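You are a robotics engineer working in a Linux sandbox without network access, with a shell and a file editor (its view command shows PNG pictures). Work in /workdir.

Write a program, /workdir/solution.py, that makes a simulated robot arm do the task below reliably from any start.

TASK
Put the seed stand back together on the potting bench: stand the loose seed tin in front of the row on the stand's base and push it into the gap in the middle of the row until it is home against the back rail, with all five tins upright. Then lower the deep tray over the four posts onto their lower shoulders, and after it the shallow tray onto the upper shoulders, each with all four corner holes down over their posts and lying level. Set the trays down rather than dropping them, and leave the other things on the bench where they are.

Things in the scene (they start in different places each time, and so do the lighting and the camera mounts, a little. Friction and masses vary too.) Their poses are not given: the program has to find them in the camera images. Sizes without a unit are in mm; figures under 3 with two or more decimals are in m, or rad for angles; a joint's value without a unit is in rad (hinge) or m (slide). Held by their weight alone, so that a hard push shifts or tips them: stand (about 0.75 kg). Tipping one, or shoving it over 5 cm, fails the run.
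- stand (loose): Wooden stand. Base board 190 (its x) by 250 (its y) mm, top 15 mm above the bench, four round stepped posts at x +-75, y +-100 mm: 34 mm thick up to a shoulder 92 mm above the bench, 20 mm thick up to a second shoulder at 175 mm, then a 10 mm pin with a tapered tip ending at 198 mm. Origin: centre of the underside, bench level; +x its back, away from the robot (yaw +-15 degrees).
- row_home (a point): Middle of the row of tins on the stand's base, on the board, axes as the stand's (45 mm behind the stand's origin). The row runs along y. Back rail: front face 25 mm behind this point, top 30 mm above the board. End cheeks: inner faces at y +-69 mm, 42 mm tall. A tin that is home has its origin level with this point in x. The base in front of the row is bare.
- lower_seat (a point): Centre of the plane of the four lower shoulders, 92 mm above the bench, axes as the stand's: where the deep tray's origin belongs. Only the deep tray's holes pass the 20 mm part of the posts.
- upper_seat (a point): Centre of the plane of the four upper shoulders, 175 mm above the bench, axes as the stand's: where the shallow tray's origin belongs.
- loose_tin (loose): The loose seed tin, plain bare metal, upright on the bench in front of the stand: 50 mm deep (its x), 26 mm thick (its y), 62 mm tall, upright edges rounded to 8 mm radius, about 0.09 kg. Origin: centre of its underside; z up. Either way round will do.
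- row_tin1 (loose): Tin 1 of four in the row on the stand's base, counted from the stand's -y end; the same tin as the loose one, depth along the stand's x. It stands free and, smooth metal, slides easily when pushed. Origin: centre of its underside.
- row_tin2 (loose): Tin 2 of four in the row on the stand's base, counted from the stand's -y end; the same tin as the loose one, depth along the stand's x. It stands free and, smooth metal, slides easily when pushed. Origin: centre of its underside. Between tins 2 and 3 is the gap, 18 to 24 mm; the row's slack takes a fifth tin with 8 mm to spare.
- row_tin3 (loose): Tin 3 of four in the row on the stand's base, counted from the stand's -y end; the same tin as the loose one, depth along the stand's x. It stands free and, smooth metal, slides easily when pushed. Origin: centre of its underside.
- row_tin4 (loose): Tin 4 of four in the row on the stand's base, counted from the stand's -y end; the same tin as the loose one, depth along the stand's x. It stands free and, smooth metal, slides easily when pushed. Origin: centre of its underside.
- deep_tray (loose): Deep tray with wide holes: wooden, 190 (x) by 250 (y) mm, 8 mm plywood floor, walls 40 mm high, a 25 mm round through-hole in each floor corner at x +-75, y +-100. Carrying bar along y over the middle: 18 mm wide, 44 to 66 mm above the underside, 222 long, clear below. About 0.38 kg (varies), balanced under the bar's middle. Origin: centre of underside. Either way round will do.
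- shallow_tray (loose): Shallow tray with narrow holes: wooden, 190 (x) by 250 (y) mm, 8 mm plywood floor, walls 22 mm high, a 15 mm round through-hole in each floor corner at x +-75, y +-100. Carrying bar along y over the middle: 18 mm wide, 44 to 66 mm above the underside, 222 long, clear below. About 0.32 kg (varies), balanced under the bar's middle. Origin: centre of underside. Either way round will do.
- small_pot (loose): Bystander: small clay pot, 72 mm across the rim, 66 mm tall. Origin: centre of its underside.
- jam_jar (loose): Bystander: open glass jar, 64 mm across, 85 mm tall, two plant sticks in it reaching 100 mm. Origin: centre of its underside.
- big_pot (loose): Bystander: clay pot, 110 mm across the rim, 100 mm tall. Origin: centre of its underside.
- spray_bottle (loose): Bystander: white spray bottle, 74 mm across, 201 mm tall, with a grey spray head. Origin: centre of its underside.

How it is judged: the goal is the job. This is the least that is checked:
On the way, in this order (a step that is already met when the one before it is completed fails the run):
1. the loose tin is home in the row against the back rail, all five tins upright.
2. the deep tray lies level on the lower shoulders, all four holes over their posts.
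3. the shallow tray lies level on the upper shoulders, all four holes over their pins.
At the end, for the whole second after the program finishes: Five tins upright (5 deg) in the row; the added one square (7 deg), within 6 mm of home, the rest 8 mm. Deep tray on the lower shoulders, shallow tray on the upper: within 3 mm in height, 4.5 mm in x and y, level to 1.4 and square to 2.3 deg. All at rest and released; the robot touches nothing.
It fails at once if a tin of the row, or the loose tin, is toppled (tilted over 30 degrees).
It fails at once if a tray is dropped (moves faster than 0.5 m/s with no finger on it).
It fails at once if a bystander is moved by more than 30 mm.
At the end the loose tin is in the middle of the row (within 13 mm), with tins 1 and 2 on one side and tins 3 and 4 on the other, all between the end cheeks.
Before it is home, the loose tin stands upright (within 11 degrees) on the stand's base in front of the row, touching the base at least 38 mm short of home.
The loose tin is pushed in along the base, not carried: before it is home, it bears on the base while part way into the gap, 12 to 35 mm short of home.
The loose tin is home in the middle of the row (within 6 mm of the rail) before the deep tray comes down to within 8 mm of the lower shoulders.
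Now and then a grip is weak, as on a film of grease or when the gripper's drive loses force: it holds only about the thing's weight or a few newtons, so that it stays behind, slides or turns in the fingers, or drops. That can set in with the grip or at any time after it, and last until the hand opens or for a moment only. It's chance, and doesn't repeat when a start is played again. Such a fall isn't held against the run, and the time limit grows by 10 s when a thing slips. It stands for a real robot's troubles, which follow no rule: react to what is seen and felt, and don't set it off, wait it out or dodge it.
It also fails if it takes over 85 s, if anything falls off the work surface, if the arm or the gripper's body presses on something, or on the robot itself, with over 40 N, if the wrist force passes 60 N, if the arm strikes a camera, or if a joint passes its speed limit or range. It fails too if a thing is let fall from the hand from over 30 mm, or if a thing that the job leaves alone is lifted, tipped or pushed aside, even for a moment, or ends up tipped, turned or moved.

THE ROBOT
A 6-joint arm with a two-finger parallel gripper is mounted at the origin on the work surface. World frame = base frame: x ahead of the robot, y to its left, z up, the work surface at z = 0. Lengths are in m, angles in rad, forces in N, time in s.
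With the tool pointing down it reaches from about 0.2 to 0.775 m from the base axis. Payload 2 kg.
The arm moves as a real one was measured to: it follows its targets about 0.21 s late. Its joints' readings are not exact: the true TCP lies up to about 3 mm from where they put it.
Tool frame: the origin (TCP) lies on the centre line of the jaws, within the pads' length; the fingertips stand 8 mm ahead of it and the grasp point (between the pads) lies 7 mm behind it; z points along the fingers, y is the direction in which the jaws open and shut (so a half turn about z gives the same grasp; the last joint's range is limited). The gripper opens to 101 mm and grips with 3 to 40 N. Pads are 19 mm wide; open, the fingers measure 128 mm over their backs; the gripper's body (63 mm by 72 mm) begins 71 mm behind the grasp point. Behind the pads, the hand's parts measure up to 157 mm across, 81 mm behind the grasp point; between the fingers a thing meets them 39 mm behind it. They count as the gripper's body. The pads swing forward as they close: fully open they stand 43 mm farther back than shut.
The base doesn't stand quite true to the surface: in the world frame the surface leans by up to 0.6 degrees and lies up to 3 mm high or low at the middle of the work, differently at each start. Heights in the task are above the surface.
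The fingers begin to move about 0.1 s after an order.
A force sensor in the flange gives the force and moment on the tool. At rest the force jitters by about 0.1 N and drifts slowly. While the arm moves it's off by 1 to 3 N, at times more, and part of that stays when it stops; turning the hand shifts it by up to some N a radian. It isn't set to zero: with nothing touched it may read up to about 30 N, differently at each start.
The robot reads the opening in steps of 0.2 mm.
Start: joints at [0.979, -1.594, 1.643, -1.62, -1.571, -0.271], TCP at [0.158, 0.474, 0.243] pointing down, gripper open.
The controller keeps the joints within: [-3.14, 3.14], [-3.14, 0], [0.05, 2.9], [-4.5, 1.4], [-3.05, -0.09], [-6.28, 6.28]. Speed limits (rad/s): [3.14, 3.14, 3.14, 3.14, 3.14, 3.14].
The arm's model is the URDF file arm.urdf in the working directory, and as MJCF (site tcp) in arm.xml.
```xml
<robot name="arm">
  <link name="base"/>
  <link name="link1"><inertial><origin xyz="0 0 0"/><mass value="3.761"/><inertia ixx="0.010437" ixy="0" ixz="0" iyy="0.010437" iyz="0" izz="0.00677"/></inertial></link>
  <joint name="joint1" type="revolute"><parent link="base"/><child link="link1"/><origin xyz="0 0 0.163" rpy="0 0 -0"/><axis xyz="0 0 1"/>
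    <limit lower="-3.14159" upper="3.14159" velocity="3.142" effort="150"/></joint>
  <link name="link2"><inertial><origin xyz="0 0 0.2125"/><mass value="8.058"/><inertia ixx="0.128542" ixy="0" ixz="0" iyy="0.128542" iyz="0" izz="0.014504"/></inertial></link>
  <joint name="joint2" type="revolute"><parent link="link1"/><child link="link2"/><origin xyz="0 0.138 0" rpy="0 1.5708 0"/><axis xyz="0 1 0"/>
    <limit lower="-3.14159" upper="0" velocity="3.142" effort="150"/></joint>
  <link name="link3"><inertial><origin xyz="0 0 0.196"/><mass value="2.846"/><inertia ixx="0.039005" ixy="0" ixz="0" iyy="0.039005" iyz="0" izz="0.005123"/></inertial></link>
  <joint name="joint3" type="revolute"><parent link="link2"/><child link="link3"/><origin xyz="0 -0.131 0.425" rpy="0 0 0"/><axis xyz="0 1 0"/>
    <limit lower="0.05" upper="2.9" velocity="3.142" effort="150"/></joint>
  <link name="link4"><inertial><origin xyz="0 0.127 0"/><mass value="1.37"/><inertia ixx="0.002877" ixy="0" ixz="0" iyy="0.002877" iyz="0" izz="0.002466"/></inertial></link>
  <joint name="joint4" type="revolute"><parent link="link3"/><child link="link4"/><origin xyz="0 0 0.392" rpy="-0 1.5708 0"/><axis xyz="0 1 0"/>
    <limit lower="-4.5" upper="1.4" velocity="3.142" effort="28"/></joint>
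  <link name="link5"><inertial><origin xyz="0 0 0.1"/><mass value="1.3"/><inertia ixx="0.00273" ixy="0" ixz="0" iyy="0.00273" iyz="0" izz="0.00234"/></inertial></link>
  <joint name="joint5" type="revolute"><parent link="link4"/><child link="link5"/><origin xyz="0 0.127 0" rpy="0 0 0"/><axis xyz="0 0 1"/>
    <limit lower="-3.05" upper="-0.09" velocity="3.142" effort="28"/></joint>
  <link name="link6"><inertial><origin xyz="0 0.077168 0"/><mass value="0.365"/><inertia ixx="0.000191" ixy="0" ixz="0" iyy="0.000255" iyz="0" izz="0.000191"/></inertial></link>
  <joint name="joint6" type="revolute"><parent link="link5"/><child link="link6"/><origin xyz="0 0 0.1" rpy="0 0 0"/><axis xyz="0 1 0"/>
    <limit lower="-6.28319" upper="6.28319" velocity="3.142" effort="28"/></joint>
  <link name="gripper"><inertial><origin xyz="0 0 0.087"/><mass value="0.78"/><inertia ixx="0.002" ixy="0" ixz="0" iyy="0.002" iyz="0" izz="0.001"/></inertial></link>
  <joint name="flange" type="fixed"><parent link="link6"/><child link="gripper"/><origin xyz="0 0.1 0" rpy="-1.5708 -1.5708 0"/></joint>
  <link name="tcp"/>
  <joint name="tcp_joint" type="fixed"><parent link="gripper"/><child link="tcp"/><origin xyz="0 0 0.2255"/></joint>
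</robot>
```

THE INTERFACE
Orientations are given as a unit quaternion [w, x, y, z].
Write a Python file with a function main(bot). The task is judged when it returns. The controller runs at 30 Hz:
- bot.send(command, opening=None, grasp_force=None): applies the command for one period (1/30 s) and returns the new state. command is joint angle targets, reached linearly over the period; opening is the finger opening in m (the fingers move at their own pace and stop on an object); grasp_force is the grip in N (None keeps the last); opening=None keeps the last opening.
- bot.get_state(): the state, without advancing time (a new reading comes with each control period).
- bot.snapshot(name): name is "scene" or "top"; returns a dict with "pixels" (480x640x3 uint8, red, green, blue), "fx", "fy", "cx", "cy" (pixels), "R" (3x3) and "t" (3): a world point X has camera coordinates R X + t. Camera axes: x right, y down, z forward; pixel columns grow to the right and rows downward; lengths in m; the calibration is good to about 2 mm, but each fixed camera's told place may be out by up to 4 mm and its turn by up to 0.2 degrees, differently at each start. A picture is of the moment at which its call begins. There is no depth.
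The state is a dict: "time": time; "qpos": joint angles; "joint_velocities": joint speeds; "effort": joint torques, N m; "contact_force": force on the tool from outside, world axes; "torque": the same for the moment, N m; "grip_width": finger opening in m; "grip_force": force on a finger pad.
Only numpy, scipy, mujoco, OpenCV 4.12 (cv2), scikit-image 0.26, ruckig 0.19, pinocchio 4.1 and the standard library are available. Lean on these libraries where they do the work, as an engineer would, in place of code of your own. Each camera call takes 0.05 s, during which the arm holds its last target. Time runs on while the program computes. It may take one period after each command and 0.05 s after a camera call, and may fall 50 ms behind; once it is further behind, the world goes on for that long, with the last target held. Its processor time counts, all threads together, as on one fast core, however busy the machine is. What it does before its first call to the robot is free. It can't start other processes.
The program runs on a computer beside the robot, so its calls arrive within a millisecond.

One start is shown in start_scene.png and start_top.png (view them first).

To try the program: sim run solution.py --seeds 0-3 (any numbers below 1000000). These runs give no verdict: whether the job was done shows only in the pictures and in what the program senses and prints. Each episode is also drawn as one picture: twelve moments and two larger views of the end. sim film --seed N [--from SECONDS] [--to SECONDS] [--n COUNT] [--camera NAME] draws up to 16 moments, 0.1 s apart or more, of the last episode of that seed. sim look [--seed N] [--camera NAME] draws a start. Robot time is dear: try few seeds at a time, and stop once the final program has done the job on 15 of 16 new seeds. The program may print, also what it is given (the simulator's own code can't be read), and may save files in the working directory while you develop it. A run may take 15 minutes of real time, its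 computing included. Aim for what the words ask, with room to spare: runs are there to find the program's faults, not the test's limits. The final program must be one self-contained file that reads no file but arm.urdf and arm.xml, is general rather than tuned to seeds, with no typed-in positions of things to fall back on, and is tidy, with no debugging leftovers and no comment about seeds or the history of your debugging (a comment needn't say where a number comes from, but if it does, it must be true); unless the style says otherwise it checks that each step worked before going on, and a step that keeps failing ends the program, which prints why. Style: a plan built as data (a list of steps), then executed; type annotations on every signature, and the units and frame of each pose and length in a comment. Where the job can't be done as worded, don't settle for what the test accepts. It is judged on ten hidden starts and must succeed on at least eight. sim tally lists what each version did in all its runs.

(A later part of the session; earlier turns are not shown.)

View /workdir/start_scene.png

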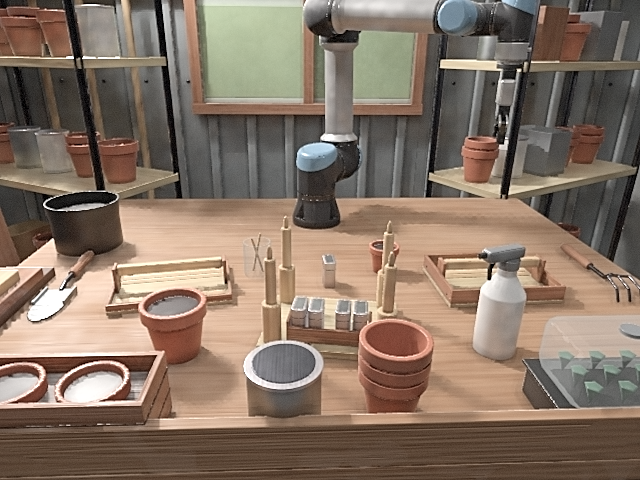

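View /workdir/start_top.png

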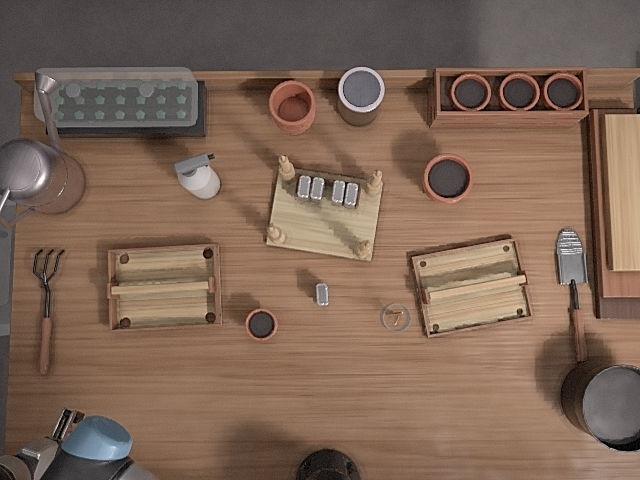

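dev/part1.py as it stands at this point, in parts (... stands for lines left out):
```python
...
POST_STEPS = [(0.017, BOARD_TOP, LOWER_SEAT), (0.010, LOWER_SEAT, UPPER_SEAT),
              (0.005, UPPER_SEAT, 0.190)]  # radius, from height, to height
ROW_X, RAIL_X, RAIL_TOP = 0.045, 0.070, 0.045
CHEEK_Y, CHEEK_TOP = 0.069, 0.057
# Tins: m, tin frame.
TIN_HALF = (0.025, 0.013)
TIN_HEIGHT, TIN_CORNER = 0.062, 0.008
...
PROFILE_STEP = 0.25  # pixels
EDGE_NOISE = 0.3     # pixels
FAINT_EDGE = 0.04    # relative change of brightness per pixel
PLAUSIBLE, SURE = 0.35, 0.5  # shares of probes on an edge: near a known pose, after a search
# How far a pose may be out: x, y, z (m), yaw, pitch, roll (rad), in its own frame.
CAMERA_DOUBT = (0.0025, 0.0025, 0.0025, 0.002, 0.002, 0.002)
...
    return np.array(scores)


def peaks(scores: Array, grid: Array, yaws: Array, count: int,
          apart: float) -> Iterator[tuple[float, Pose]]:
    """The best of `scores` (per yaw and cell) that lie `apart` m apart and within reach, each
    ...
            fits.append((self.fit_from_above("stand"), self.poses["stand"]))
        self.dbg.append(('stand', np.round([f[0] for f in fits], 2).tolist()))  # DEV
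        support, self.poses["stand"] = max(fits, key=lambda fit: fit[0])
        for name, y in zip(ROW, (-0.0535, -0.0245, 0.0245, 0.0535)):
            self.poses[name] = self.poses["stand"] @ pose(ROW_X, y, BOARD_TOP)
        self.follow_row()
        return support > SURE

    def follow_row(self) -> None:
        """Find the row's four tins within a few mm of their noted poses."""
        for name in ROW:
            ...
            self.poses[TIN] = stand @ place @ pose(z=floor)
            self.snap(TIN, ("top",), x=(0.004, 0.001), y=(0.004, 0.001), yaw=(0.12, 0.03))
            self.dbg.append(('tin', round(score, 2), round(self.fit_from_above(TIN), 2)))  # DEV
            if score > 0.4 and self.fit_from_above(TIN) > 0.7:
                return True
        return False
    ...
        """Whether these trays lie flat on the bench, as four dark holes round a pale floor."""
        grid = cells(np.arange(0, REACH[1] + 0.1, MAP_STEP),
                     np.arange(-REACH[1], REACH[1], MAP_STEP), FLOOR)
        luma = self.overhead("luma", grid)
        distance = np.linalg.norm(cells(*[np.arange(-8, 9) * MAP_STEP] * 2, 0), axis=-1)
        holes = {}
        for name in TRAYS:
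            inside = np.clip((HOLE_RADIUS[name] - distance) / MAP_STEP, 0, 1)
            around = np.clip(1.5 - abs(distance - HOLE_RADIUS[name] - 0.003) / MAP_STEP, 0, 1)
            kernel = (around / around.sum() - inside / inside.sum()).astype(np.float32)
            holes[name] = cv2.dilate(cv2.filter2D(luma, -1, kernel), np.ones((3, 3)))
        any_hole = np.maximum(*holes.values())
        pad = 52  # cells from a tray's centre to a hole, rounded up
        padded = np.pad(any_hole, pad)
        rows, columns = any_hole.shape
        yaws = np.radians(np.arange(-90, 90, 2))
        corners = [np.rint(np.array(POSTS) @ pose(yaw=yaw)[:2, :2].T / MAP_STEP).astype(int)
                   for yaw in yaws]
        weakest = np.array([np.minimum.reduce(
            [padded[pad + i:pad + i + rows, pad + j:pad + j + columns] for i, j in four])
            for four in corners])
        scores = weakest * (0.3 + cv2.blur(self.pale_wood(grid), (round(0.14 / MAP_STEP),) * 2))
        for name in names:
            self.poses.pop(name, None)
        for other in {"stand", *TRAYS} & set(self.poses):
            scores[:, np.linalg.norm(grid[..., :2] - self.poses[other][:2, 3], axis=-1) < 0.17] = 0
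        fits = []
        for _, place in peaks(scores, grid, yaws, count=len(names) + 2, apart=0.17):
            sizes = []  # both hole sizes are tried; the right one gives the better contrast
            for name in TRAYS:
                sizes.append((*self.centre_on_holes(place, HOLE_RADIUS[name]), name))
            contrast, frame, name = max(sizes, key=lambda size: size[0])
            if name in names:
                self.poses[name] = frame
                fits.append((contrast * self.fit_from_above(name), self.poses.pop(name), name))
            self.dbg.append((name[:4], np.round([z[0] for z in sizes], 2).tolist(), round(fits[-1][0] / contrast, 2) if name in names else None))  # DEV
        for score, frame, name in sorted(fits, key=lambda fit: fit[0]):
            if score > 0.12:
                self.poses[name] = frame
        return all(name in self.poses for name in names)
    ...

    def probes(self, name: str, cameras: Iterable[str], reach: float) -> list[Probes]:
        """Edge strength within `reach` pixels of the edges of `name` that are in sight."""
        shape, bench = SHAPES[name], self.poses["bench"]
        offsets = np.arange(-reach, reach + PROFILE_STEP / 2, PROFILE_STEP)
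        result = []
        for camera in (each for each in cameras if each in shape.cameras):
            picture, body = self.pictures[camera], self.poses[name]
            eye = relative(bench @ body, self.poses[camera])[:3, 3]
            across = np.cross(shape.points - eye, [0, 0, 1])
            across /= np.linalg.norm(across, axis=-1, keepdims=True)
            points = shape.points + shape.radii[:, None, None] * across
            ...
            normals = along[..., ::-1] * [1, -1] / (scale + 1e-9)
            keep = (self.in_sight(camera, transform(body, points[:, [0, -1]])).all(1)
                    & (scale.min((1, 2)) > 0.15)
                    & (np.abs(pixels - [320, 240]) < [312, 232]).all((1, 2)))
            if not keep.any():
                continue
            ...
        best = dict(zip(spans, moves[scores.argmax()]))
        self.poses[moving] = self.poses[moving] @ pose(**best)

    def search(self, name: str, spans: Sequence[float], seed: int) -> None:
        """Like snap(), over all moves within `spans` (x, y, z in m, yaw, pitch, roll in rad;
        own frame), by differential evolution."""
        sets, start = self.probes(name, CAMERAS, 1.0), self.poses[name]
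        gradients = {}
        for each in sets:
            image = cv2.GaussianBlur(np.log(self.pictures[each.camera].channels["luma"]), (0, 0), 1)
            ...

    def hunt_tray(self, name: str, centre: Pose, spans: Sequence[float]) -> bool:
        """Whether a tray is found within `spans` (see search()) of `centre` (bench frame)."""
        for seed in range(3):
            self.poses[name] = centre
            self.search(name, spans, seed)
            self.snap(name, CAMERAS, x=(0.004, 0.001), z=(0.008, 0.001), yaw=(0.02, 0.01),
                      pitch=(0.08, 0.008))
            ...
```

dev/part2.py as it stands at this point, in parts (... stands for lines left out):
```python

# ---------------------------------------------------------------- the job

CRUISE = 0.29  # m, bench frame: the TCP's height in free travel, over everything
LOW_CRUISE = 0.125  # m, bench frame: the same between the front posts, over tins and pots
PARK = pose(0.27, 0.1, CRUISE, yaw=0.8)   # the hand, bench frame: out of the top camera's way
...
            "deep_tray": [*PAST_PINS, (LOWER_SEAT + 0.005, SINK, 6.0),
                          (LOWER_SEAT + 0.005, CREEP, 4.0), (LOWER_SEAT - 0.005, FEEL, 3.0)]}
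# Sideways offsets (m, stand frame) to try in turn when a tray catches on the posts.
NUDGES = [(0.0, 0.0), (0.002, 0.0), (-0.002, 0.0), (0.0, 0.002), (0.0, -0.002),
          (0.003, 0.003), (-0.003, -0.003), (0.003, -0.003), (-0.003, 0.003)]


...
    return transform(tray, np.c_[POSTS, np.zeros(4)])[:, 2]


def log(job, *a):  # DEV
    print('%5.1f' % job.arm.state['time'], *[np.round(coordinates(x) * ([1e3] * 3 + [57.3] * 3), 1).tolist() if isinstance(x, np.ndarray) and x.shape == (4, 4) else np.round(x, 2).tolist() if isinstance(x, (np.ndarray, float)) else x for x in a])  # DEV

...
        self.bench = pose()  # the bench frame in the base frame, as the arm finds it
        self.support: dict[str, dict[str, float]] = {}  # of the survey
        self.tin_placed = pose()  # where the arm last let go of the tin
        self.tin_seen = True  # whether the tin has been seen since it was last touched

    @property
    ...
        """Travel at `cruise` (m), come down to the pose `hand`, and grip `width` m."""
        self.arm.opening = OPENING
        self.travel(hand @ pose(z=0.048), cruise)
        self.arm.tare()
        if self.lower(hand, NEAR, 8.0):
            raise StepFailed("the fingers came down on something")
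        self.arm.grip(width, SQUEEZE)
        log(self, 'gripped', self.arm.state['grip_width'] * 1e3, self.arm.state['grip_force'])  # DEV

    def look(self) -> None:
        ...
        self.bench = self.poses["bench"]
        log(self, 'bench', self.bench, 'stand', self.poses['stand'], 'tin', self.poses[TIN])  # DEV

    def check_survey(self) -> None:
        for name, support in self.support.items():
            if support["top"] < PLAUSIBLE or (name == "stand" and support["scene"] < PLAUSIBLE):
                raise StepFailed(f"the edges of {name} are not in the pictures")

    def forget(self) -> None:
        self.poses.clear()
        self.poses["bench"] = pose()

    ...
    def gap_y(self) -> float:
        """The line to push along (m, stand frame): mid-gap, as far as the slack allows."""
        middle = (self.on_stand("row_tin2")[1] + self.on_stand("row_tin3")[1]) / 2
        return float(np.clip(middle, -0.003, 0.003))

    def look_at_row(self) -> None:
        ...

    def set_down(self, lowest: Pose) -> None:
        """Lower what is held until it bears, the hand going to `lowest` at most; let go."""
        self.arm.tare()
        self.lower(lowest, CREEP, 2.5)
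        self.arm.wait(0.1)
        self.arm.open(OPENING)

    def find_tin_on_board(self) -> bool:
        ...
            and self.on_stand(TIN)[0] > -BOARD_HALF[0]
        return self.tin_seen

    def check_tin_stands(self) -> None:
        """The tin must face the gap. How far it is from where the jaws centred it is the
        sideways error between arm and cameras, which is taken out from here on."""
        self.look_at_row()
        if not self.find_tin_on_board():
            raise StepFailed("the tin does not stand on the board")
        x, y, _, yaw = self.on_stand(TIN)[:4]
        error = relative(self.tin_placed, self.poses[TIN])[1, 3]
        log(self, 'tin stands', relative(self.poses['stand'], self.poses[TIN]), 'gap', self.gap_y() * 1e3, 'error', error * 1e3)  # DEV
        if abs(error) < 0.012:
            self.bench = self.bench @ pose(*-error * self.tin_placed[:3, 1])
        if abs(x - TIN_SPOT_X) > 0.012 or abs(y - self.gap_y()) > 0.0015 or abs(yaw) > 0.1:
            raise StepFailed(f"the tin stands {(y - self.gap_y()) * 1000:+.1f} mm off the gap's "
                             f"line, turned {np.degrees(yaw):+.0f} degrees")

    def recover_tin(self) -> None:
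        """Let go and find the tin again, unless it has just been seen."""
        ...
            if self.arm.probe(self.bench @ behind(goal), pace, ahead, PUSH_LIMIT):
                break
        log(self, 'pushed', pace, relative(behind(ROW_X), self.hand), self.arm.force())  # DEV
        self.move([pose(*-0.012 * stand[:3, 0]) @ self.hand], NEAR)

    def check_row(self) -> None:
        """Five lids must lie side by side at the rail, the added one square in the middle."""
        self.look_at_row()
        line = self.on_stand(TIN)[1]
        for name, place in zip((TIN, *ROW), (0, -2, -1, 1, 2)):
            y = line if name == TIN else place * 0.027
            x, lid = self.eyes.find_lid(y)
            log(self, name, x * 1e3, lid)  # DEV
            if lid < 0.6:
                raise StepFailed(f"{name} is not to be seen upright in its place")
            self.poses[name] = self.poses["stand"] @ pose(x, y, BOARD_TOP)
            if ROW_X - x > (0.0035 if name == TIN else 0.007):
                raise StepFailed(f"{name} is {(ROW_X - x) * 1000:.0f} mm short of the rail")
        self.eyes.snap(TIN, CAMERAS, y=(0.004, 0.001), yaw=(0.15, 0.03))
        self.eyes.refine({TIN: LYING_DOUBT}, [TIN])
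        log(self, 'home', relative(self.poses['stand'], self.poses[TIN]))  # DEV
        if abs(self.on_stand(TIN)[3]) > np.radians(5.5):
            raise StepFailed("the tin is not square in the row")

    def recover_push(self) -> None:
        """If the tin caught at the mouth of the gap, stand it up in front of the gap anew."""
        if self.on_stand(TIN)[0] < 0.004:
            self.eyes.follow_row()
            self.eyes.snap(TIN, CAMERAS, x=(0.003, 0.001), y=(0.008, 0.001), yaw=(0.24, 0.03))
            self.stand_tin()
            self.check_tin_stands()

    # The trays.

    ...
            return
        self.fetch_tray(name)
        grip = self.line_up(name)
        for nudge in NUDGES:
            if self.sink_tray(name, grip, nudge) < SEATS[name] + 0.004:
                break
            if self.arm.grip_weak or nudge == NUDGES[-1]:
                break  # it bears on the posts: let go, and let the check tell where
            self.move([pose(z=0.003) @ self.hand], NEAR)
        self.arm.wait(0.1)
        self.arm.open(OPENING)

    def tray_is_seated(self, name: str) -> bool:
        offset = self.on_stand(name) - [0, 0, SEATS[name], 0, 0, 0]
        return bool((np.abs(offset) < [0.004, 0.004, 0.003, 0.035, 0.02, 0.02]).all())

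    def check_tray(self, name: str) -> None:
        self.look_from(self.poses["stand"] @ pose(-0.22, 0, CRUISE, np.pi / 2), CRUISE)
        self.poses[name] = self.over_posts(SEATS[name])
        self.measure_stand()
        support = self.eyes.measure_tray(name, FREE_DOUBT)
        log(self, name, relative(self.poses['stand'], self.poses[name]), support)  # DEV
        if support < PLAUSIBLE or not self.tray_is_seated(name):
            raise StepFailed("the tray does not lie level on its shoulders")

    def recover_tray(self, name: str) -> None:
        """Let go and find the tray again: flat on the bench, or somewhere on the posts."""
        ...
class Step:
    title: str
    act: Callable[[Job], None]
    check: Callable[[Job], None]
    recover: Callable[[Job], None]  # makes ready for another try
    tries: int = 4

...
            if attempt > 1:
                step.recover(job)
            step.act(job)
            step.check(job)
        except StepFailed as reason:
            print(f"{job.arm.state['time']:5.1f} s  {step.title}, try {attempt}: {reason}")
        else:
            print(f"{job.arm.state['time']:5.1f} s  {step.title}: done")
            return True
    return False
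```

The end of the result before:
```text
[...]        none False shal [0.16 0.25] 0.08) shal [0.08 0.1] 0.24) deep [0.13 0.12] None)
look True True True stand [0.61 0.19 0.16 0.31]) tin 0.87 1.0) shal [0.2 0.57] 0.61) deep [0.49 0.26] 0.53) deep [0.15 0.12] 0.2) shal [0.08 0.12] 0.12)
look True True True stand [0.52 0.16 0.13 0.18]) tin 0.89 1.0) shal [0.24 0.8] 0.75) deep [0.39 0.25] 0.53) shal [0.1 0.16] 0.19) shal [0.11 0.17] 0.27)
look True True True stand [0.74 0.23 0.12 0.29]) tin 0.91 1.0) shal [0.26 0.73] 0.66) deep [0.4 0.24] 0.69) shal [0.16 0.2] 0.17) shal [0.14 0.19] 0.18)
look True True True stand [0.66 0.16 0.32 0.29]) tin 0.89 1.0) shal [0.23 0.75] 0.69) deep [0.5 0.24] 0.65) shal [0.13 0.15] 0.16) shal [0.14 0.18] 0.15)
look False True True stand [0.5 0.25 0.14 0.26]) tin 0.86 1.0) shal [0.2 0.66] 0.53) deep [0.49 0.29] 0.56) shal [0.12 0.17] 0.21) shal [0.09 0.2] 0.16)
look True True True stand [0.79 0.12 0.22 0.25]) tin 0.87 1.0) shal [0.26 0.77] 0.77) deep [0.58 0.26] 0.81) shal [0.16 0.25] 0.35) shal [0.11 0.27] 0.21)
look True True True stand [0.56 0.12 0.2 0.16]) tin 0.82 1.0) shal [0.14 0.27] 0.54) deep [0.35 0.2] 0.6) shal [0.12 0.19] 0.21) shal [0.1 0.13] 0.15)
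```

```bash
cd /workdir; export OMP_NUM_THREADS=1 OPENBLAS_NUM_THREADS=1; python - <<'E'
s=open('dev/part1.py').read()
def rep(a,b):
    global s
    assert s.count(a)>=1,a
    s=s.replace(a,b)
rep("PLAUSIBLE, SURE = 0.35, 0.5  # shares of probes on an edge: near a known pose, after a search","PLAUSIBLE, SURE = 0.4, 0.5  # grades of a fit's support, the share of its probes on an edge")
rep('''        for name, y in zip(ROW, (-0.0535, -0.0245, 0.0245, 0.0535)):
''','''        inner = MEAN_GAP / 2 + TIN_HALF[1]
        outer = (inner + TIN_HALF[1] + CHEEK_Y) / 2  # midway between neighbour and cheek
        for name, y in zip(ROW, (-outer, -inner, inner, outer)):
''')
rep("CHEEK_Y, CHEEK_TOP = 0.069, 0.057\n","CHEEK_Y, MEAN_GAP, SLACK = 0.069, 0.021, 0.008\n")
rep("        return support > SURE\n\n    def follow_row","        return support > PLAUSIBLE\n\n    def follow_row")
rep("if score > 0.4 and self.fit_from_above(TIN) > 0.7:","if score * self.fit_from_above(TIN) > 0.33:")
rep("if score > 0.12:","if score > 0.15:")
rep('''        holes = {}
        for name in TRAYS:
            inside = np.clip((HOLE_RADIUS[name] - distance) / MAP_STEP, 0, 1)
            around = np.clip(1.5 - abs(distance - HOLE_RADIUS[name] - 0.003) / MAP_STEP, 0, 1)
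            kernel = (around / around.sum() - inside / inside.sum()).astype(np.float32)
            holes[name] = cv2.dilate(cv2.filter2D(luma, -1, kernel), np.ones((3, 3)))
        any_hole = np.maximum(*holes.values())
        pad = 52  # cells from a tray's centre to a hole, rounded up
        padded = np.pad(any_hole, pad)
        rows, columns = any_hole.shape
        yaws = np.radians(np.arange(-90, 90, 2))
        corners = [np.rint(np.array(POSTS) @ pose(yaw=yaw)[:2, :2].T / MAP_STEP).astype(int)
                   for yaw in yaws]
        weakest = np.array([np.minimum.reduce(
            [padded[pad + i:pad + i + rows, pad + j:pad + j + columns] for i, j in four])
            for four in corners])
        scores = weakest * (0.3 + cv2.blur(self.pale_wood(grid), (round(0.14 / MAP_STEP),) * 2))
''','''        yaws = np.radians(np.arange(-90, 90, 2))
        floor = cv2.blur(self.pale_wood(grid), (round(0.14 / MAP_STEP),) * 2)
        scores = hole_scores(self.overhead("luma", grid), yaws) * (0.3 + floor)
''')
rep('''        luma = self.overhead("luma", grid)
        distance = np.linalg.norm(cells(*[np.arange(-8, 9) * MAP_STEP] * 2, 0), axis=-1)
''','')
rep('''def peaks(''','''def hole_scores(image: Array, yaws: Array) -> Array:
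    """Per yaw (rad) and cell of an overhead map: how dark against its rim the faintest hole
    of a tray would be if it lay there."""
    axis = np.arange(-8, 9) * MAP_STEP
    distance = np.hypot(axis[:, None], axis)
    darkness = np.zeros_like(image)
    for radius in HOLE_RADIUS.values():
        inside = np.clip((radius - distance) / MAP_STEP, 0, 1)
        around = np.clip(1.5 - abs(distance - radius - 0.003) / MAP_STEP, 0, 1)
        kernel = (around / around.sum() - inside / inside.sum()).astype(np.float32)
        darkness = np.maximum(darkness, cv2.filter2D(image, -1, kernel))
    pad = int(np.hypot(*POSTS[0]) / MAP_STEP) + 1
    padded, (rows, columns) = np.pad(cv2.dilate(darkness, np.ones((3, 3))), pad), image.shape
    scores = []
    for yaw in yaws:
        holes = np.rint(np.array(POSTS) @ pose(yaw=yaw)[:2, :2].T / MAP_STEP).astype(int) + pad
        scores.append(np.minimum.reduce([padded[i:i + rows, j:j + columns] for i, j in holes]))
    return np.array(scores)


def peaks(''')
rep('''            sizes = []  # both hole sizes are tried; the right one gives the better contrast
            for name in TRAYS:
                sizes.append((*self.centre_on_holes(place, HOLE_RADIUS[name]), name))
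''','''            # The hole size that gives the better contrast tells which tray this is.
            sizes = [(*self.centre_on_holes(place, HOLE_RADIUS[name]), name) for name in TRAYS]
''')
rep('''        shape, bench = SHAPES[name], self.poses["bench"]
''','''        shape, body = SHAPES[name], self.poses[name]
''')
rep('''            picture, body = self.pictures[camera], self.poses[name]
            eye = relative(bench @ body, self.poses[camera])[:3, 3]
''','''            picture = self.pictures[camera]
            eye = relative(self.poses["bench"] @ body, self.poses[camera])[:3, 3]
''')
rep('''(np.abs(pixels - [320, 240]) < [312, 232]).all((1, 2)))''','''(np.abs(pixels - picture.centre) < picture.centre - 10).all((1, 2)))''')
rep('''        sets, start = self.probes(name, CAMERAS, 1.0), self.poses[name]
''','''        sets, start = self.probes(name, CAMERAS, 1.0), self.poses[name]
''')
rep("spans: Sequence[float], seed: int)","spans: Sequence[float], attempt: int)")
rep("rng=seed)","rng=attempt)")
rep("for seed in range(3):","for attempt in range(3):")
rep("self.search(name, spans, seed)","self.search(name, spans, attempt)")
open('dev/part1.py','w').write(s)

s=open('dev/part2.py').read()
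rep("CRUISE = 0.29 ","CRUISE = 0.30 ")
rep('''NUDGES = [(0.0, 0.0), (0.002, 0.0), (-0.002, 0.0), (0.0, 0.002), (0.0, -0.002),
          (0.003, 0.003), (-0.003, -0.003), (0.003, -0.003), (-0.003, 0.003)]''','''NUDGES = [(0.0, 0.0), (0.0, 0.0), (0.0025, 0.0), (-0.0025, 0.0), (0.0, 0.0025), (0.0, -0.0025),
          (0.003, 0.003), (-0.003, -0.003), (0.003, -0.003), (-0.003, 0.003)]''')
rep('''        for nudge in NUDGES:
            if self.sink_tray(name, grip, nudge) < SEATS[name] + 0.004:
                break
            if self.arm.grip_weak or nudge == NUDGES[-1]:
                break  # it bears on the posts: let go, and let the check tell where
''','''        height = np.inf
        for nudge in NUDGES:
            before, height = height, self.sink_tray(name, grip, nudge)
            # A slip feels like a contact and makes the height unsure, so after one the tray
            # is let go once it has borne twice at one height. The check tells where that is.
            bears = self.arm.grip_weak and abs(height - before) < 0.003
            if height < SEATS[name] + 0.004 or bears or nudge == NUDGES[-1]:
                break
''')
rep("        return float(np.clip(middle, -0.003, 0.003))","        return float(np.clip(middle, -SLACK / 2, SLACK / 2))")
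rep('''        self.move([pose(*-0.012 * stand[:3, 0]) @ self.hand], NEAR)
''','''        self.push_overrun = float(relative(stand, self.hand)[0, 3]
                                  - relative(stand, behind(ROW_X))[0, 3])
        self.move([pose(*-0.012 * stand[:3, 0]) @ self.hand], NEAR)
''')
rep('''        self.tin_seen = True''','''        self.push_overrun = 0.0  # m along the stand's x: how far past home the push ended
        self.tin_seen = True''')
rep('''    def check_row(self) -> None:
        """Five lids must lie side by side at the rail, the added one square in the middle."""''','''    def check_row(self) -> str:
        """Five lids must lie side by side at the rail, the added one square in the middle.
        The push's overrun is then the lengthways error between arm and cameras."""''')
rep("place * 0.027","place * (2 * TIN_HALF[1] + SLACK / 8)")
rep("if lid < 0.6:","if lid < 0.5:")
rep('''        self.eyes.refine({TIN: LYING_DOUBT}, [TIN])
''','''        self.eyes.fit_from_above(TIN)
''')
rep('''        if abs(self.on_stand(TIN)[3]) > np.radians(5.5):
            raise StepFailed("the tin is not square in the row")
''','''        offset = self.on_stand(TIN) - [ROW_X, 0, BOARD_TOP, 0, 0, 0]
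        if abs(offset[3]) > np.radians(5.5):
            raise StepFailed(f"the tin is not square in the row: {describe(offset)}")
        self.bench = self.bench @ pose(*self.push_overrun * self.poses["stand"][:3, 0])
        return describe(offset)
''')
rep('''yaw=(0.24, 0.03))
            self.stand_tin()''','''yaw=(0.24, 0.03))
            if self.eyes.fit_from_above(TIN) < SURE:
                raise StepFailed("the tin is not to be seen upright in front of the gap")
            self.stand_tin()''')
rep("    def check_survey(self) -> None:","    def check_survey(self) -> str:")
rep('''are not in the pictures")
''','''are not in the pictures")
        x, y = self.poses["stand"][:2, 3]
        return f"the stand is at x {x:.3f}, y {y:+.3f} m, turned {np.degrees(self.heading):+.0f} deg"
''')
rep("    def check_tin_stands(self) -> None:","    def check_tin_stands(self) -> str:")
rep('''        x, y, _, yaw = self.on_stand(TIN)[:4]
''','''        offset = self.on_stand(TIN) - [TIN_SPOT_X, self.gap_y(), BOARD_TOP, 0, 0, 0]
''')
rep('''        if abs(x - TIN_SPOT_X) > 0.012 or abs(y - self.gap_y()) > 0.0015 or abs(yaw) > 0.1:
            raise StepFailed(f"the tin stands {(y - self.gap_y()) * 1000:+.1f} mm off the gap's "
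                             f"line, turned {np.degrees(yaw):+.0f} degrees")
''','''        if (np.abs(offset[[0, 1, 3]]) > [0.012, 0.0015, 0.1]).any():
            raise StepFailed(f"the tin does not face the gap yet: {describe(offset)}")
        return describe(offset)
''')
rep('''    def tray_is_seated(self, name: str) -> bool:
        offset = self.on_stand(name) - [0, 0, SEATS[name], 0, 0, 0]
        return bool((np.abs(offset) < [0.004, 0.004, 0.003, 0.035, 0.02, 0.02]).all())

    def check_tray(self, name: str) -> None:
''','''    def off_seat(self, name: str) -> Array:
        """A tray's offset from its seat: x, y, z (m), yaw, pitch, roll (rad), stand frame."""
        return self.on_stand(name) - [0, 0, SEATS[name], 0, 0, 0]

    def tray_is_seated(self, name: str) -> bool:
        return bool((np.abs(self.off_seat(name)) < [0.004, 0.004, 0.003, 0.035, 0.02, 0.02]).all())

    def check_tray(self, name: str) -> str:
        """Seen from behind the hand's last place, the tray must lie level on its shoulders."""
''')
rep("Seen from behind the hand's last place, the tray must lie level on its shoulders.","With the arm drawn back out of the way, the tray must be seen on its shoulders.")
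rep('''        if support < PLAUSIBLE or not self.tray_is_seated(name):
            raise StepFailed("the tray does not lie level on its shoulders")
''','''        if support < SURE or not self.tray_is_seated(name):
            raise StepFailed("the tray does not lie level on its shoulders")
        return describe(self.off_seat(name))
''')
rep('''            self.arm.tare()
            self.lower(raised(self.hand, (self.over_posts(SEATS[name]) @ TRAY_GRIP)[2, 3]), CREEP, 3.0)
        self.arm.open(OPENING)
        self.look_from(PARK, CRUISE + 0.02)
''','''            self.set_down(raised(self.hand, TRAY_GRIP[2, 3]))
        self.arm.open(OPENING)
        self.look_from(PARK, CRUISE)
''')
rep('''def log(job''','''def describe(offset: Array) -> str:
    """In words: an offset x, y, z (m), yaw, pitch, roll (rad) from where a thing belongs."""
    x, y, z = offset[:3] * 1000
    return (f"off by {x:+.1f}, {y:+.1f}, {z:+.1f} mm, turned {np.degrees(offset[3]):+.1f} deg, "
            f"tilted {np.degrees(np.hypot(*offset[4:])):.1f} deg")


def log(job''')
rep("    check: Callable[[Job], None]\n","    check: Callable[[Job], str]  # says what it saw, or raises StepFailed\n")
rep("            step.check(job)\n","            seen = step.check(job)\n")
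rep('{step.title}: done")','{step.title}: done; {seen}")')
open('dev/part2.py','w').write(s)
E
cat > dev/build.py <<'E'
import re
s=open('/workdir/dev/part1.py').read()+open('/workdir/dev/part2.py').read()
s='\n'.join(l for l in s.split('\n') if not l.rstrip().endswith('# DEV'))
s=re.sub(r'\n{4,}','\n\n\n',s)
open('/workdir/solution.py','w').write(s)
E
python dev/build.py; awk 'length>100{print FILENAME": "FNR}' solution.py; cat solution.py | sed -n '1,520p'
```

```bash
cd /workdir; sed -n '521,$p' solution.py | head -c 29000
```

```text
solution.py: 967
solution.py: 1107
"""Put the seed stand together: push the loose tin into the row, then seat both trays.

Units are m, rad, N and s unless a comment says otherwise. A pose is a 4x4 matrix.
Frames:
  base   the robot's base, the frame of the interface.
  bench  near the base frame, but with z = 0 on the bench top as the cameras see it.
  body   a thing's own frame: origin at the centre of its underside, z up.
  hand   origin at the TCP, z back along the fingers (up), y along the jaws' travel.
"""
from __future__ import annotations

from collections import deque
from dataclasses import dataclass
from functools import partial
from itertools import product
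from typing import Any, Callable, Iterable, Iterator, Sequence

import cv2
import mujoco
import numpy as np
from ruckig import InputParameter, Ruckig, Synchronization, Trajectory
from scipy.optimize import differential_evolution
from scipy.spatial.transform import Rotation

Array = np.ndarray
Pose = np.ndarray

# ---------------------------------------------------------------- the things

# Stand: m, stand frame.
BOARD_HALF = (0.095, 0.125)
BOARD_TOP = 0.015
POSTS = [(x, y) for x in (-0.075, 0.075) for y in (-0.1, 0.1)]
LOWER_SEAT, UPPER_SEAT, PIN_TIP = 0.092, 0.175, 0.198
POST_STEPS = [(0.017, BOARD_TOP, LOWER_SEAT), (0.010, LOWER_SEAT, UPPER_SEAT),
              (0.005, UPPER_SEAT, 0.190)]  # radius, from height, to height
ROW_X, RAIL_X, RAIL_TOP = 0.045, 0.070, 0.045
CHEEK_Y, MEAN_GAP, SLACK = 0.069, 0.021, 0.008
# Tins: m, tin frame.
TIN_HALF = (0.025, 0.013)
TIN_HEIGHT, TIN_CORNER = 0.062, 0.008
# Trays: m, tray frame. Their outline and hole pattern are the stand's.
FLOOR, WALL = 0.008, 0.006
BAR_HALF = (0.009, 0.111)
BAR_BOTTOM, BAR_TOP = 0.044, 0.066
BEVEL = 0.001  # the bar's top face looks this much narrower on each side
UPRIGHT_HALF = 0.017
WALL_TOP = {"deep_tray": 0.040, "shallow_tray": 0.022}
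HOLE_RADIUS = {"deep_tray": 0.0125, "shallow_tray": 0.0075}

TRAYS = ("deep_tray", "shallow_tray")
ROW = ("row_tin1", "row_tin2", "row_tin3", "row_tin4")
TIN = "loose_tin"
CAMERAS = ("top", "scene")
REACH = (0.2, 0.775)  # m from the base axis, tool pointing down


class StepFailed(Exception):
    """A step did not work; the message says why."""


def pose(x: float = 0.0, y: float = 0.0, z: float = 0.0,
         yaw: float = 0.0, pitch: float = 0.0, roll: float = 0.0) -> Pose:
    """The pose with this position (m) and these z-y-x angles (rad)."""
    result = np.eye(4)
    result[:3, :3] = Rotation.from_euler("ZYX", [yaw, pitch, roll]).as_matrix()
    result[:3, 3] = x, y, z
    return result


def coordinates(frame: Pose) -> Array:
    """The inverse of pose(): x, y, z (m), yaw, pitch, roll (rad)."""
    return np.r_[frame[:3, 3], Rotation.from_matrix(frame[:3, :3]).as_euler("ZYX")]


def relative(frame: Pose, other: Pose) -> Pose:
    """The pose of `other` in `frame`; both are given in one common frame."""
    return np.linalg.solve(frame, other)


def transform(frame: Pose, points: Array) -> Array:
    """Points (m) given in `frame`, expressed in the frame that `frame` is given in."""
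    return points @ frame[:3, :3].T + frame[:3, 3]


def facing(frame: Pose, yaw: float) -> Pose:
    """`frame` or its half turn about z, whichever heads nearer to `yaw` (rad, same frame)."""
    ahead = frame[0, 0] * np.cos(yaw) + frame[1, 0] * np.sin(yaw) >= 0
    return frame if ahead else frame @ pose(yaw=np.pi)


def tilt(frame: Pose) -> float:
    """The angle (rad) between the z axis of `frame` and that of the frame it is given in."""
    return float(np.arccos(np.clip(frame[2, 2], -1, 1)))


# ---------------------------------------------------------------- models for the cameras

SAMPLES = 4  # points on one probe, a short piece of edge that is measured as a whole


class Shape:
    """A thing's visible edges and the solids that can hide edges (m, body frame)."""

    def __init__(self, channel: str, cameras: Sequence[str] = CAMERAS) -> None:
        self.channel = channel
        self.cameras = cameras
        self.points = np.empty((0, SAMPLES, 3))
        self.tangents = np.empty((0, SAMPLES, 3))
        self.radii = np.empty(0)  # signed; not zero where a probe is a post's silhouette
        self.votes = np.empty(0)  # how much a probe counts when fits are compared
        self.solids: list[dict[str, Any]] = []

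    def curve(self, corners: Any, radius: float = 0.0, probe: float = 0.012,
              vote: float = 1.0) -> None:
        """Add the polyline through `corners`, cut into probes about `probe` m long."""
        corners = np.array(corners, float)
        run = np.r_[0, np.cumsum(np.linalg.norm(np.diff(corners, axis=0), axis=1))]
        count = max(1, round(run[-1] / probe))
        marks = np.linspace(0, run[-1], count * SAMPLES + 1)
        knots = np.stack([np.interp(marks, run, axis) for axis in corners.T], -1)
        steps = np.diff(knots, axis=0)
        tangents = steps / np.linalg.norm(steps, axis=1, keepdims=True)
        self.points = np.r_[self.points, (knots[:-1] + steps / 2).reshape(count, SAMPLES, 3)]
        self.tangents = np.r_[self.tangents, tangents.reshape(count, SAMPLES, 3)]
        self.radii = np.r_[self.radii, np.full(count, radius)]
        self.votes = np.r_[self.votes, np.full(count, vote)]

    def rectangle(self, half: Sequence[float], z: float) -> None:
        """Add a level rectangle around the z axis."""
        ring = [(-1, -1), (1, -1), (1, 1), (-1, 1), (-1, -1)]
        for side in zip(ring, ring[1:]):
            self.curve([(i * half[0], j * half[1], z) for i, j in side])

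    def ring(self, centre: Sequence[float], radius: float,
             stretch: Sequence[float] = (0.0, 0.0), vote: float = 1.0) -> None:
        """Add a level circle, its quarters moved apart by `stretch` to a rounded rectangle."""
        angles = (np.arange(33) + 0.5) * np.pi / 16
        unit = np.c_[np.cos(angles), np.sin(angles), np.zeros(33)]
        self.curve(centre + radius * unit + np.sign(unit) * [*stretch, 0], probe=0.008, vote=vote)

    def box(self, low: Sequence[float], high: Sequence[float]) -> None:
        """Add a solid box between two corners, a little thinner so it hides no own edge."""
        self.solids.append(dict(type=mujoco.mjtGeom.mjGEOM_BOX, pos=np.add(low, high) / 2,
                                size=np.abs(np.subtract(high, low)) / 2 - 0.0003))


def cylinder(start: Sequence[float], end: Sequence[float], radius: float) -> dict[str, Any]:
    """A solid cylinder between two points (m, in the frame of the body it is put on)."""
    return dict(type=mujoco.mjtGeom.mjGEOM_CYLINDER, fromto=[*start, *end], size=[radius, 0, 0])


def stand_shape() -> Shape:
    shape = Shape("luma")
    shape.rectangle(BOARD_HALF, BOARD_TOP)
    shape.box((-BOARD_HALF[0], -BOARD_HALF[1], 0), (*BOARD_HALF, BOARD_TOP))
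    shape.box((RAIL_X, -CHEEK_Y, BOARD_TOP), (RAIL_X + 0.008, CHEEK_Y, RAIL_TOP))
    for (x, y), (radius, low, high) in product(POSTS, POST_STEPS):
        for side in (-1, 1):
            shape.curve([(x, y, low + 0.003), (x, y, high - 0.002)], side * radius)
        shape.solids.append(cylinder((x, y, low), (x, y, high - 0.0003), radius - 0.0003))
        if high <= UPPER_SEAT:
            shape.ring((x, y, high), radius)
    return shape


def tin_shape() -> Shape:
    shape = Shape("blue", ("top",))
    shape.ring((0, 0, TIN_HEIGHT), TIN_CORNER, np.subtract(TIN_HALF, TIN_CORNER))
    shape.box((-TIN_HALF[0], -TIN_HALF[1], 0), (*TIN_HALF, TIN_HEIGHT))
    return shape


def tray_shape(name: str) -> Shape:
    shape = Shape("luma")
    top = WALL_TOP[name]
    (x, y), inner = BOARD_HALF, np.subtract(BOARD_HALF, WALL)
    for half, z in ((BOARD_HALF, 0), (BOARD_HALF, top), (inner, top), (inner, FLOOR)):
        shape.rectangle(half, z)
    shape.rectangle((BAR_HALF[0] - BEVEL, BAR_HALF[1]), BAR_TOP)
    # Corners and holes count more: unlike the long edges they have no look-alikes beside them.
    for i, j in product((-1, 1), repeat=2):
        shape.curve([(i * x, j * y, 0), (i * x, j * y, top)], probe=0.008, vote=3)
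    for post in POSTS:
        shape.ring((*post, FLOOR), HOLE_RADIUS[name], vote=3)
    shape.box((-x, -y, 0), (x, y, FLOOR))
    shape.box((-BAR_HALF[0], -BAR_HALF[1], BAR_BOTTOM), (*BAR_HALF, BAR_TOP))
    for side in (-1, 1):
        shape.box((side * inner[0], -y, 0), (side * x, y, top))
        shape.box((-x, side * inner[1], 0), (x, side * y, top))
        shape.box((-UPRIGHT_HALF, side * BAR_HALF[1], 0), (UPRIGHT_HALF, side * inner[1], BAR_TOP))
    return shape


SHAPES = {"stand": stand_shape(), **{name: tray_shape(name) for name in TRAYS},
          **{name: tin_shape() for name in (*ROW, TIN)}}
# Generous hulls of the arm's links: m, link frames.
ARM_HULLS = {
    "link2": [cylinder((0, 0, -0.06), (0, 0, 0.49), 0.066)],
    "link3": [cylinder((0, 0, 0), (0, 0, 0.392), 0.046),
              cylinder((0, -0.062, 0.392), (0, 0.07, 0.392), 0.044)],
    "link4": [cylinder((0, 0.05, 0), (0, 0.127, 0), 0.044),
              cylinder((0, 0.127, -0.062), (0, 0.127, 0.06), 0.044)],
    "link5": [cylinder((0, 0, 0.05), (0, 0, 0.1), 0.044),
              cylinder((0, -0.062, 0.1), (0, 0.1, 0.1), 0.044)],
    "gripper": [cylinder((0, 0, 0), (0, 0, 0.15), 0.044),
                dict(type=mujoco.mjtGeom.mjGEOM_BOX, pos=[0, 0, 0.19], size=[0.016, 0.04, 0.046])],
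}


class Sightlines:
    """Tells which points a camera can see past the arm and the known things."""

    def __init__(self) -> None:
        spec = mujoco.MjSpec.from_file("arm.xml")
        for link, hulls in ARM_HULLS.items():
            for hull in hulls:
                spec.body(link).add_geom(**hull)
        for name, shape in SHAPES.items():
            body = spec.worldbody.add_body(name=name, mocap=True, pos=[0, 0, -1])
            for solid in shape.solids:
                body.add_geom(**solid)
        self.model = spec.compile()
        self.data = mujoco.MjData(self.model)

    def arrange(self, joints: Array, poses: dict[str, Pose]) -> None:
        """Set the joints (rad) and the things (bench frame; "bench" itself in the base frame)."""
        self.data.qpos[:] = joints
        for index, name in enumerate(SHAPES):
            frame = poses["bench"] @ poses.get(name, pose(z=-1))
            self.data.mocap_pos[index] = frame[:3, 3]
            mujoco.mju_mat2Quat(self.data.mocap_quat[index], frame[:3, :3].ravel())
        mujoco.mj_kinematics(self.model, self.data)

    def clear(self, eye: Array, points: Array) -> Array:
        """Whether each of `points` is in sight from `eye` (m, base frame)."""
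        rays = points.reshape(-1, 3) - eye
        length = np.linalg.norm(rays, axis=1)
        hit, geoms = np.empty(len(rays)), np.empty(len(rays), np.int32)
        mujoco.mj_multiRay(self.model, self.data, eye, (rays / length[:, None]).ravel(), None,
                           True, -1, geoms, hit, None, len(rays), 10.0)
        return ((hit < 0) | (hit > length - 0.002)).reshape(points.shape[:-1])


# ---------------------------------------------------------------- seeing

class Picture:
    """One camera's snapshot, split into the channels used."""

    def __init__(self, shot: dict[str, Any]) -> None:
        self.focal = np.array([shot["fx"], shot["fy"]])  # pixels
        self.centre = np.array([shot["cx"], shot["cy"]])  # pixels
        self.told = np.eye(4)  # the camera's told pose, base frame
        self.told[:3, :3] = np.transpose(shot["R"])
        self.told[:3, 3] = -self.told[:3, :3] @ shot["t"]
        rgb = cv2.GaussianBlur(shot["pixels"].astype(np.float32), (0, 0), 0.6)
        rgb += 20  # tames ratios in the dark
        self.channels = dict(zip(("red", "green", "blue"), cv2.split(rgb)),
                             luma=cv2.cvtColor(rgb, cv2.COLOR_RGB2GRAY),
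                             blue_around=cv2.blur(rgb[..., 2], (61, 61)))

    def project(self, points: Array) -> Array:
        """Pixel positions of `points` (m, camera frame)."""
        return points[..., :2] / points[..., 2:] * self.focal + self.centre

    def sample(self, channel: str, pixels: Array) -> Array:
        """A channel's values at pixel positions."""
        table = pixels.reshape(len(pixels), -1, 2).astype(np.float32)
        values = cv2.remap(self.channels[channel], table, None, cv2.INTER_CUBIC,
                           borderMode=cv2.BORDER_REPLICATE)
        return values.reshape(pixels.shape[:-1])


@dataclass
class Probes:
    """A thing's probes in one picture, with the edge strength across each of them."""
    camera: str
    name: str
    points: Array    # middles: m, body frame
    pixels: Array    # where the middles were expected: pixels
    normals: Array   # unit vectors in the picture
    offsets: Array   # where the strength was taken: pixels along the normals
    strength: Array  # per probe and offset: relative change of brightness per pixel
    votes: Array     # the probes' weights, adding up to one


PROFILE_STEP = 0.25  # pixels
EDGE_NOISE = 0.3     # pixels
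FAINT_EDGE = 0.04    # relative change of brightness per pixel
PLAUSIBLE, SURE = 0.4, 0.5  # grades of a fit's support, the share of its probes on an edge
# How far a pose may be out: x, y, z (m), yaw, pitch, roll (rad), in its own frame.
CAMERA_DOUBT = (0.0025, 0.0025, 0.0025, 0.002, 0.002, 0.002)
BENCH_DOUBT = (0, 0, 0.004, 0, 0.006, 0.006)
LYING_DOUBT = (0.01, 0.01, 0, 0.1, 0, 0)
HELD_DOUBT = (0.005, 0.005, 0.005, 0.02, 0.002, 0.05)  # the jaws fix a tray's pitch
FREE_DOUBT = (0.005, 0.005, 0.005, 0.05, 0.05, 0.05)
BEFORE_STAND = ((-0.42, -0.09), (-0.3, 0.3))  # x and y ranges: m, stand frame
MAP_STEP = 0.0025  # m per cell of an overhead map


def cells(xs: Array, ys: Array, z: float) -> Array:
    """The level grid of points with these coordinates (m)."""
    return np.stack(np.broadcast_arrays(xs[:, None], ys[None, :], z), -1)


def spread(*spans: tuple[float, float]) -> Array:
    """Every combination of offsets, each given as (how far either way, step)."""
    axes = [np.arange(-round(far / step), round(far / step) + 1) * step for far, step in spans]
    return np.stack(np.meshgrid(*axes, indexing="ij"), -1).reshape(-1, len(spans))


def patch_scores(image: Array, half: Sequence[float], yaws: Array) -> Array:
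    """Per yaw (rad) and cell of an overhead map: the mean of `image` over a rectangle with
    these half sizes (m), less the mean just around it."""
    margin = 0.012
    size = int((np.hypot(*half) + margin) / MAP_STEP) + 1
    axis = np.arange(-size, size + 1) * MAP_STEP
    scores = []
    for yaw in yaws:
        outside = (np.abs(transform(pose(yaw=-yaw), cells(axis, axis, 0))[..., :2]) - half).max(-1)
        inside = np.clip(0.5 - outside / MAP_STEP, 0, 1)
        around = (outside > 0.002) & (outside < margin)
        kernel = (inside / inside.sum() - around / around.sum()).astype(np.float32)
        scores.append(cv2.filter2D(image, -1, kernel, borderType=cv2.BORDER_CONSTANT))
    return np.array(scores)


def hole_scores(image: Array, yaws: Array) -> Array:
    """Per yaw (rad) and cell of an overhead map: how dark against its rim the faintest hole
    of a tray would be if it lay there."""
    axis = np.arange(-8, 9) * MAP_STEP
    distance = np.hypot(axis[:, None], axis)
    darkness = np.zeros_like(image)
    for radius in HOLE_RADIUS.values():
        inside = np.clip((radius - distance) / MAP_STEP, 0, 1)
        around = np.clip(1.5 - abs(distance - radius - 0.003) / MAP_STEP, 0, 1)
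        kernel = (around / around.sum() - inside / inside.sum()).astype(np.float32)
        darkness = np.maximum(darkness, cv2.filter2D(image, -1, kernel))
    pad = int(np.hypot(*POSTS[0]) / MAP_STEP) + 1
    padded, (rows, columns) = np.pad(cv2.dilate(darkness, np.ones((3, 3))), pad), image.shape
    scores = []
    for yaw in yaws:
        holes = np.rint(np.array(POSTS) @ pose(yaw=yaw)[:2, :2].T / MAP_STEP).astype(int) + pad
        scores.append(np.minimum.reduce([padded[i:i + rows, j:j + columns] for i, j in holes]))
    return np.array(scores)


def peaks(scores: Array, grid: Array, yaws: Array, count: int,
          apart: float) -> Iterator[tuple[float, Pose]]:
    """The best of `scores` (per yaw and cell) that lie `apart` m apart and within reach, each
    with its pose at z = 0 in the frame of `grid`."""
    best = scores.max(0) * (np.hypot(grid[..., 0], grid[..., 1]) < REACH[1])
    for _ in range(count):
        i, j = np.unravel_index(best.argmax(), best.shape)
        yield float(best[i, j]), pose(*grid[i, j, :2], 0, yaws[scores[:, i, j].argmax()])
        best[np.linalg.norm(grid - grid[i, j], axis=-1) < apart] = -1


class Eyes:
    """Finds the things in the overhead picture and measures them by their edges in both."""

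    def __init__(self) -> None:
        self.sightlines = Sightlines()
        self.pictures: dict[str, Picture] = {}
        self.joints = np.zeros(6)
        # Things in the bench frame; "bench" and the cameras in the base frame.
        self.poses: dict[str, Pose] = {"bench": pose()}

    def show(self, pictures: dict[str, Picture], joints: Array) -> None:
        """Take in new pictures, made with the arm at `joints` (rad)."""
        self.pictures, self.joints = pictures, joints
        for camera, picture in pictures.items():
            self.poses.setdefault(camera, picture.told)

    def project(self, camera: str, points: Array) -> Array:
        """Pixel positions of `points` (m, bench frame)."""
        view = relative(self.poses[camera], self.poses["bench"])
        return self.pictures[camera].project(transform(view, points))

    def in_sight(self, camera: str, points: Array) -> Array:
        """Whether nothing known hides each of `points` (m, bench frame)."""
        self.sightlines.arrange(self.joints, self.poses)
        return self.sightlines.clear(self.poses[camera][:3, 3].copy(),
                                     transform(self.poses["bench"], points))

    # Finding: templates slid over overhead maps.

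    def overhead(self, channel: str, grid: Array) -> Array:
        """The top picture on `grid` (m, bench frame): a channel's log ratio to the bench's."""
        work = cells(np.arange(*REACH, 0.02), np.arange(-0.5, 0.5, 0.02), 0)
        values, usual = (self.pictures["top"].sample(channel, self.project("top", each))
                         for each in (grid, work))
        return np.log(values.clip(1) / np.median(usual))

    def metal(self, grid: Array) -> Array:
        """How much each cell of `grid` (m, bench frame) looks like a tin's lid, 0 to 1."""
        red, blue, around = (self.overhead(each, grid) for each in ("red", "blue", "blue_around"))
        grey, bright = (blue - red - 0.08) / 0.25, (blue - around + 0.03) / 0.12
        return np.clip(grey, 0, 1) * np.clip(bright, 0, 1)

    def pale_wood(self, grid: Array) -> Array:
        """How much each cell of `grid` (m, bench frame) is yellower than the bench, 0 to 1."""
        red, green, blue = (self.overhead(each, grid) for each in ("red", "green", "blue"))
        return np.clip((green - 0.65 * red - 0.35 * blue) / 0.025, 0, 1) * (blue - red < 0.25)

    def fit_from_above(self, name: str) -> float:
        """Fit a lying thing to the top picture alone; returns the support (see refine())."""
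        return self.refine({name: LYING_DOUBT}, [name], ("top",))[name]["top"]

    def find_stand(self) -> bool:
        """Whether the stand is found: of the bright grey patches the size of its row of
        tins, the one that has the stand's edges around it."""
        grid = cells(np.arange(*REACH, MAP_STEP), np.arange(-REACH[1], REACH[1], MAP_STEP),
                     BOARD_TOP + TIN_HEIGHT)
        yaws = np.radians(np.arange(-20, 21, 4))
        scores = patch_scores(self.metal(grid), (TIN_HALF[0], CHEEK_Y - 0.003), yaws)
        fits = []
        for _, row in peaks(scores, grid, yaws, count=4, apart=0.08):
            self.poses["stand"] = row @ pose(-ROW_X)
            self.snap("stand", ("top",), x=(0.008, 0.001), y=(0.008, 0.001), yaw=(0.08, 0.008))
            fits.append((self.fit_from_above("stand"), self.poses["stand"]))
        support, self.poses["stand"] = max(fits, key=lambda fit: fit[0])
        inner = MEAN_GAP / 2 + TIN_HALF[1]
        outer = (inner + TIN_HALF[1] + CHEEK_Y) / 2  # midway between neighbour and cheek
        for name, y in zip(ROW, (-outer, -inner, inner, outer)):
            self.poses[name] = self.poses["stand"] @ pose(ROW_X, y, BOARD_TOP)
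        self.follow_row()
        return support > PLAUSIBLE

    def follow_row(self) -> None:
        """Find the row's four tins within a few mm of their noted poses."""
        for name in ROW:
            self.snap(name, ("top",), x=(0.003, 0.001), y=(0.005, 0.001), yaw=(0.06, 0.03))

    def find_tin(self, floor: float, xs: Sequence[float], ys: Sequence[float]) -> bool:
        """Whether the loose tin stands at height `floor` between these x and y (m, stand
        frame)."""
        stand, yaws = self.poses["stand"], np.radians(np.arange(-90, 90, 7.5))
        grid = cells(np.arange(*xs, MAP_STEP), np.arange(*ys, MAP_STEP), floor + TIN_HEIGHT)
        self.poses.pop(TIN, None)
        lids = self.metal(transform(stand, grid))
        lids *= self.in_sight("top", transform(stand, grid))  # parts of the arm look like metal
        for score, place in peaks(patch_scores(lids, TIN_HALF, yaws), grid, yaws, 3, 0.04):
            self.poses[TIN] = stand @ place @ pose(z=floor)
            self.snap(TIN, ("top",), x=(0.004, 0.001), y=(0.004, 0.001), yaw=(0.12, 0.03))
            if score * self.fit_from_above(TIN) > 0.33:
                return True
        return False

    def find_lid(self, y: float) -> tuple[float, float]:
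        """Along the line at `y` through the row (m, stand frame): the x of the best place for
        a tin, and the share of that place that looks like a lid."""
        step = 0.0005
        xs = np.arange(-0.05, RAIL_X + 0.012, step)
        lane = cells(xs, y + np.arange(-2, 3) * MAP_STEP, BOARD_TOP + TIN_HEIGHT)
        lane = transform(self.poses["stand"], lane)
        grey = (self.overhead("blue", lane) - self.overhead("red", lane)).mean(1)
        length = round(2 * TIN_HALF[0] / step)
        start = np.convolve(grey, np.ones(length), "valid").argmax()
        place = slice(start, start + length)
        return float(xs[place].mean()), float(self.metal(lane)[place].mean())

    def find_trays(self, names: Sequence[str]) -> bool:
        """Whether these trays lie flat on the bench, as four dark holes round a pale floor."""
        grid = cells(np.arange(0, REACH[1] + 0.1, MAP_STEP),
                     np.arange(-REACH[1], REACH[1], MAP_STEP), FLOOR)
        yaws = np.radians(np.arange(-90, 90, 2))
        floor = cv2.blur(self.pale_wood(grid), (round(0.14 / MAP_STEP),) * 2)
        scores = hole_scores(self.overhead("luma", grid), yaws) * (0.3 + floor)
        for name in names:
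            self.poses.pop(name, None)
        for other in {"stand", *TRAYS} & set(self.poses):
            scores[:, np.linalg.norm(grid[..., :2] - self.poses[other][:2, 3], axis=-1) < 0.17] = 0
        fits = []
        for _, place in peaks(scores, grid, yaws, count=len(names) + 2, apart=0.17):
            # The hole size that gives the better contrast tells which tray this is.
            sizes = [(*self.centre_on_holes(place, HOLE_RADIUS[name]), name) for name in TRAYS]
            contrast, frame, name = max(sizes, key=lambda size: size[0])
            if name in names:
                self.poses[name] = frame
                fits.append((contrast * self.fit_from_above(name), self.poses.pop(name), name))
        for score, frame, name in sorted(fits, key=lambda fit: fit[0]):
            if score > 0.15:
                self.poses[name] = frame
        return all(name in self.poses for name in names)

    def centre_on_holes(self, tray: Pose, radius: float) -> tuple[float, Pose]:
        """The best contrast between holes of `radius` (m) and their rims for a tray that lies
        near `tray`, and the pose that gives it (bench frame)."""
        moves = spread((0.006, 0.001), (0.006, 0.001), (0.04, 0.008))  # x, y (m), yaw (rad)
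        posts = np.array(POSTS) @ [1, 1j]
        circle = np.exp(np.arange(8) * np.pi / 4 * 1j)
        contrast = np.zeros(len(moves))
        for side in (-1, 1):
            ring = (posts[:, None] + (radius + side * 0.0025) * circle).ravel()
            flat = ring * np.exp(moves[:, 2:] * 1j) + moves[:, :1] + moves[:, 1:2] * 1j
            points = np.stack(np.broadcast_arrays(flat.real, flat.imag, FLOOR), -1)
            contrast += side * self.overhead("luma", transform(tray, points)).mean(1)
        x, y, yaw = moves[contrast.argmax()]
        return float(contrast.max()), tray @ pose(x, y, 0, yaw)

    # Measuring: model edges drawn onto the edges in the pictures.

    def probes(self, name: str, cameras: Iterable[str], reach: float) -> list[Probes]:
        """Edge strength within `reach` pixels of the edges of `name` that are in sight."""
        shape, body = SHAPES[name], self.poses[name]
        offsets = np.arange(-reach, reach + PROFILE_STEP / 2, PROFILE_STEP)
        result = []
        for camera in (each for each in cameras if each in shape.cameras):
            picture = self.pictures[camera]
            eye = relative(self.poses["bench"] @ body, self.poses[camera])[:3, 3]
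            across = np.cross(shape.points - eye, [0, 0, 1])
            across /= np.linalg.norm(across, axis=-1, keepdims=True)
            points = shape.points + shape.radii[:, None, None] * across
            pixels = self.project(camera, transform(body, points))
            along = self.project(camera, transform(body, points + 0.001 * shape.tangents)) - pixels
            scale = np.linalg.norm(along, axis=-1, keepdims=True)  # pixels per mm
            normals = along[..., ::-1] * [1, -1] / (scale + 1e-9)
            keep = (self.in_sight(camera, transform(body, points[:, [0, -1]])).all(1)
                    & (scale.min((1, 2)) > 0.15)
```

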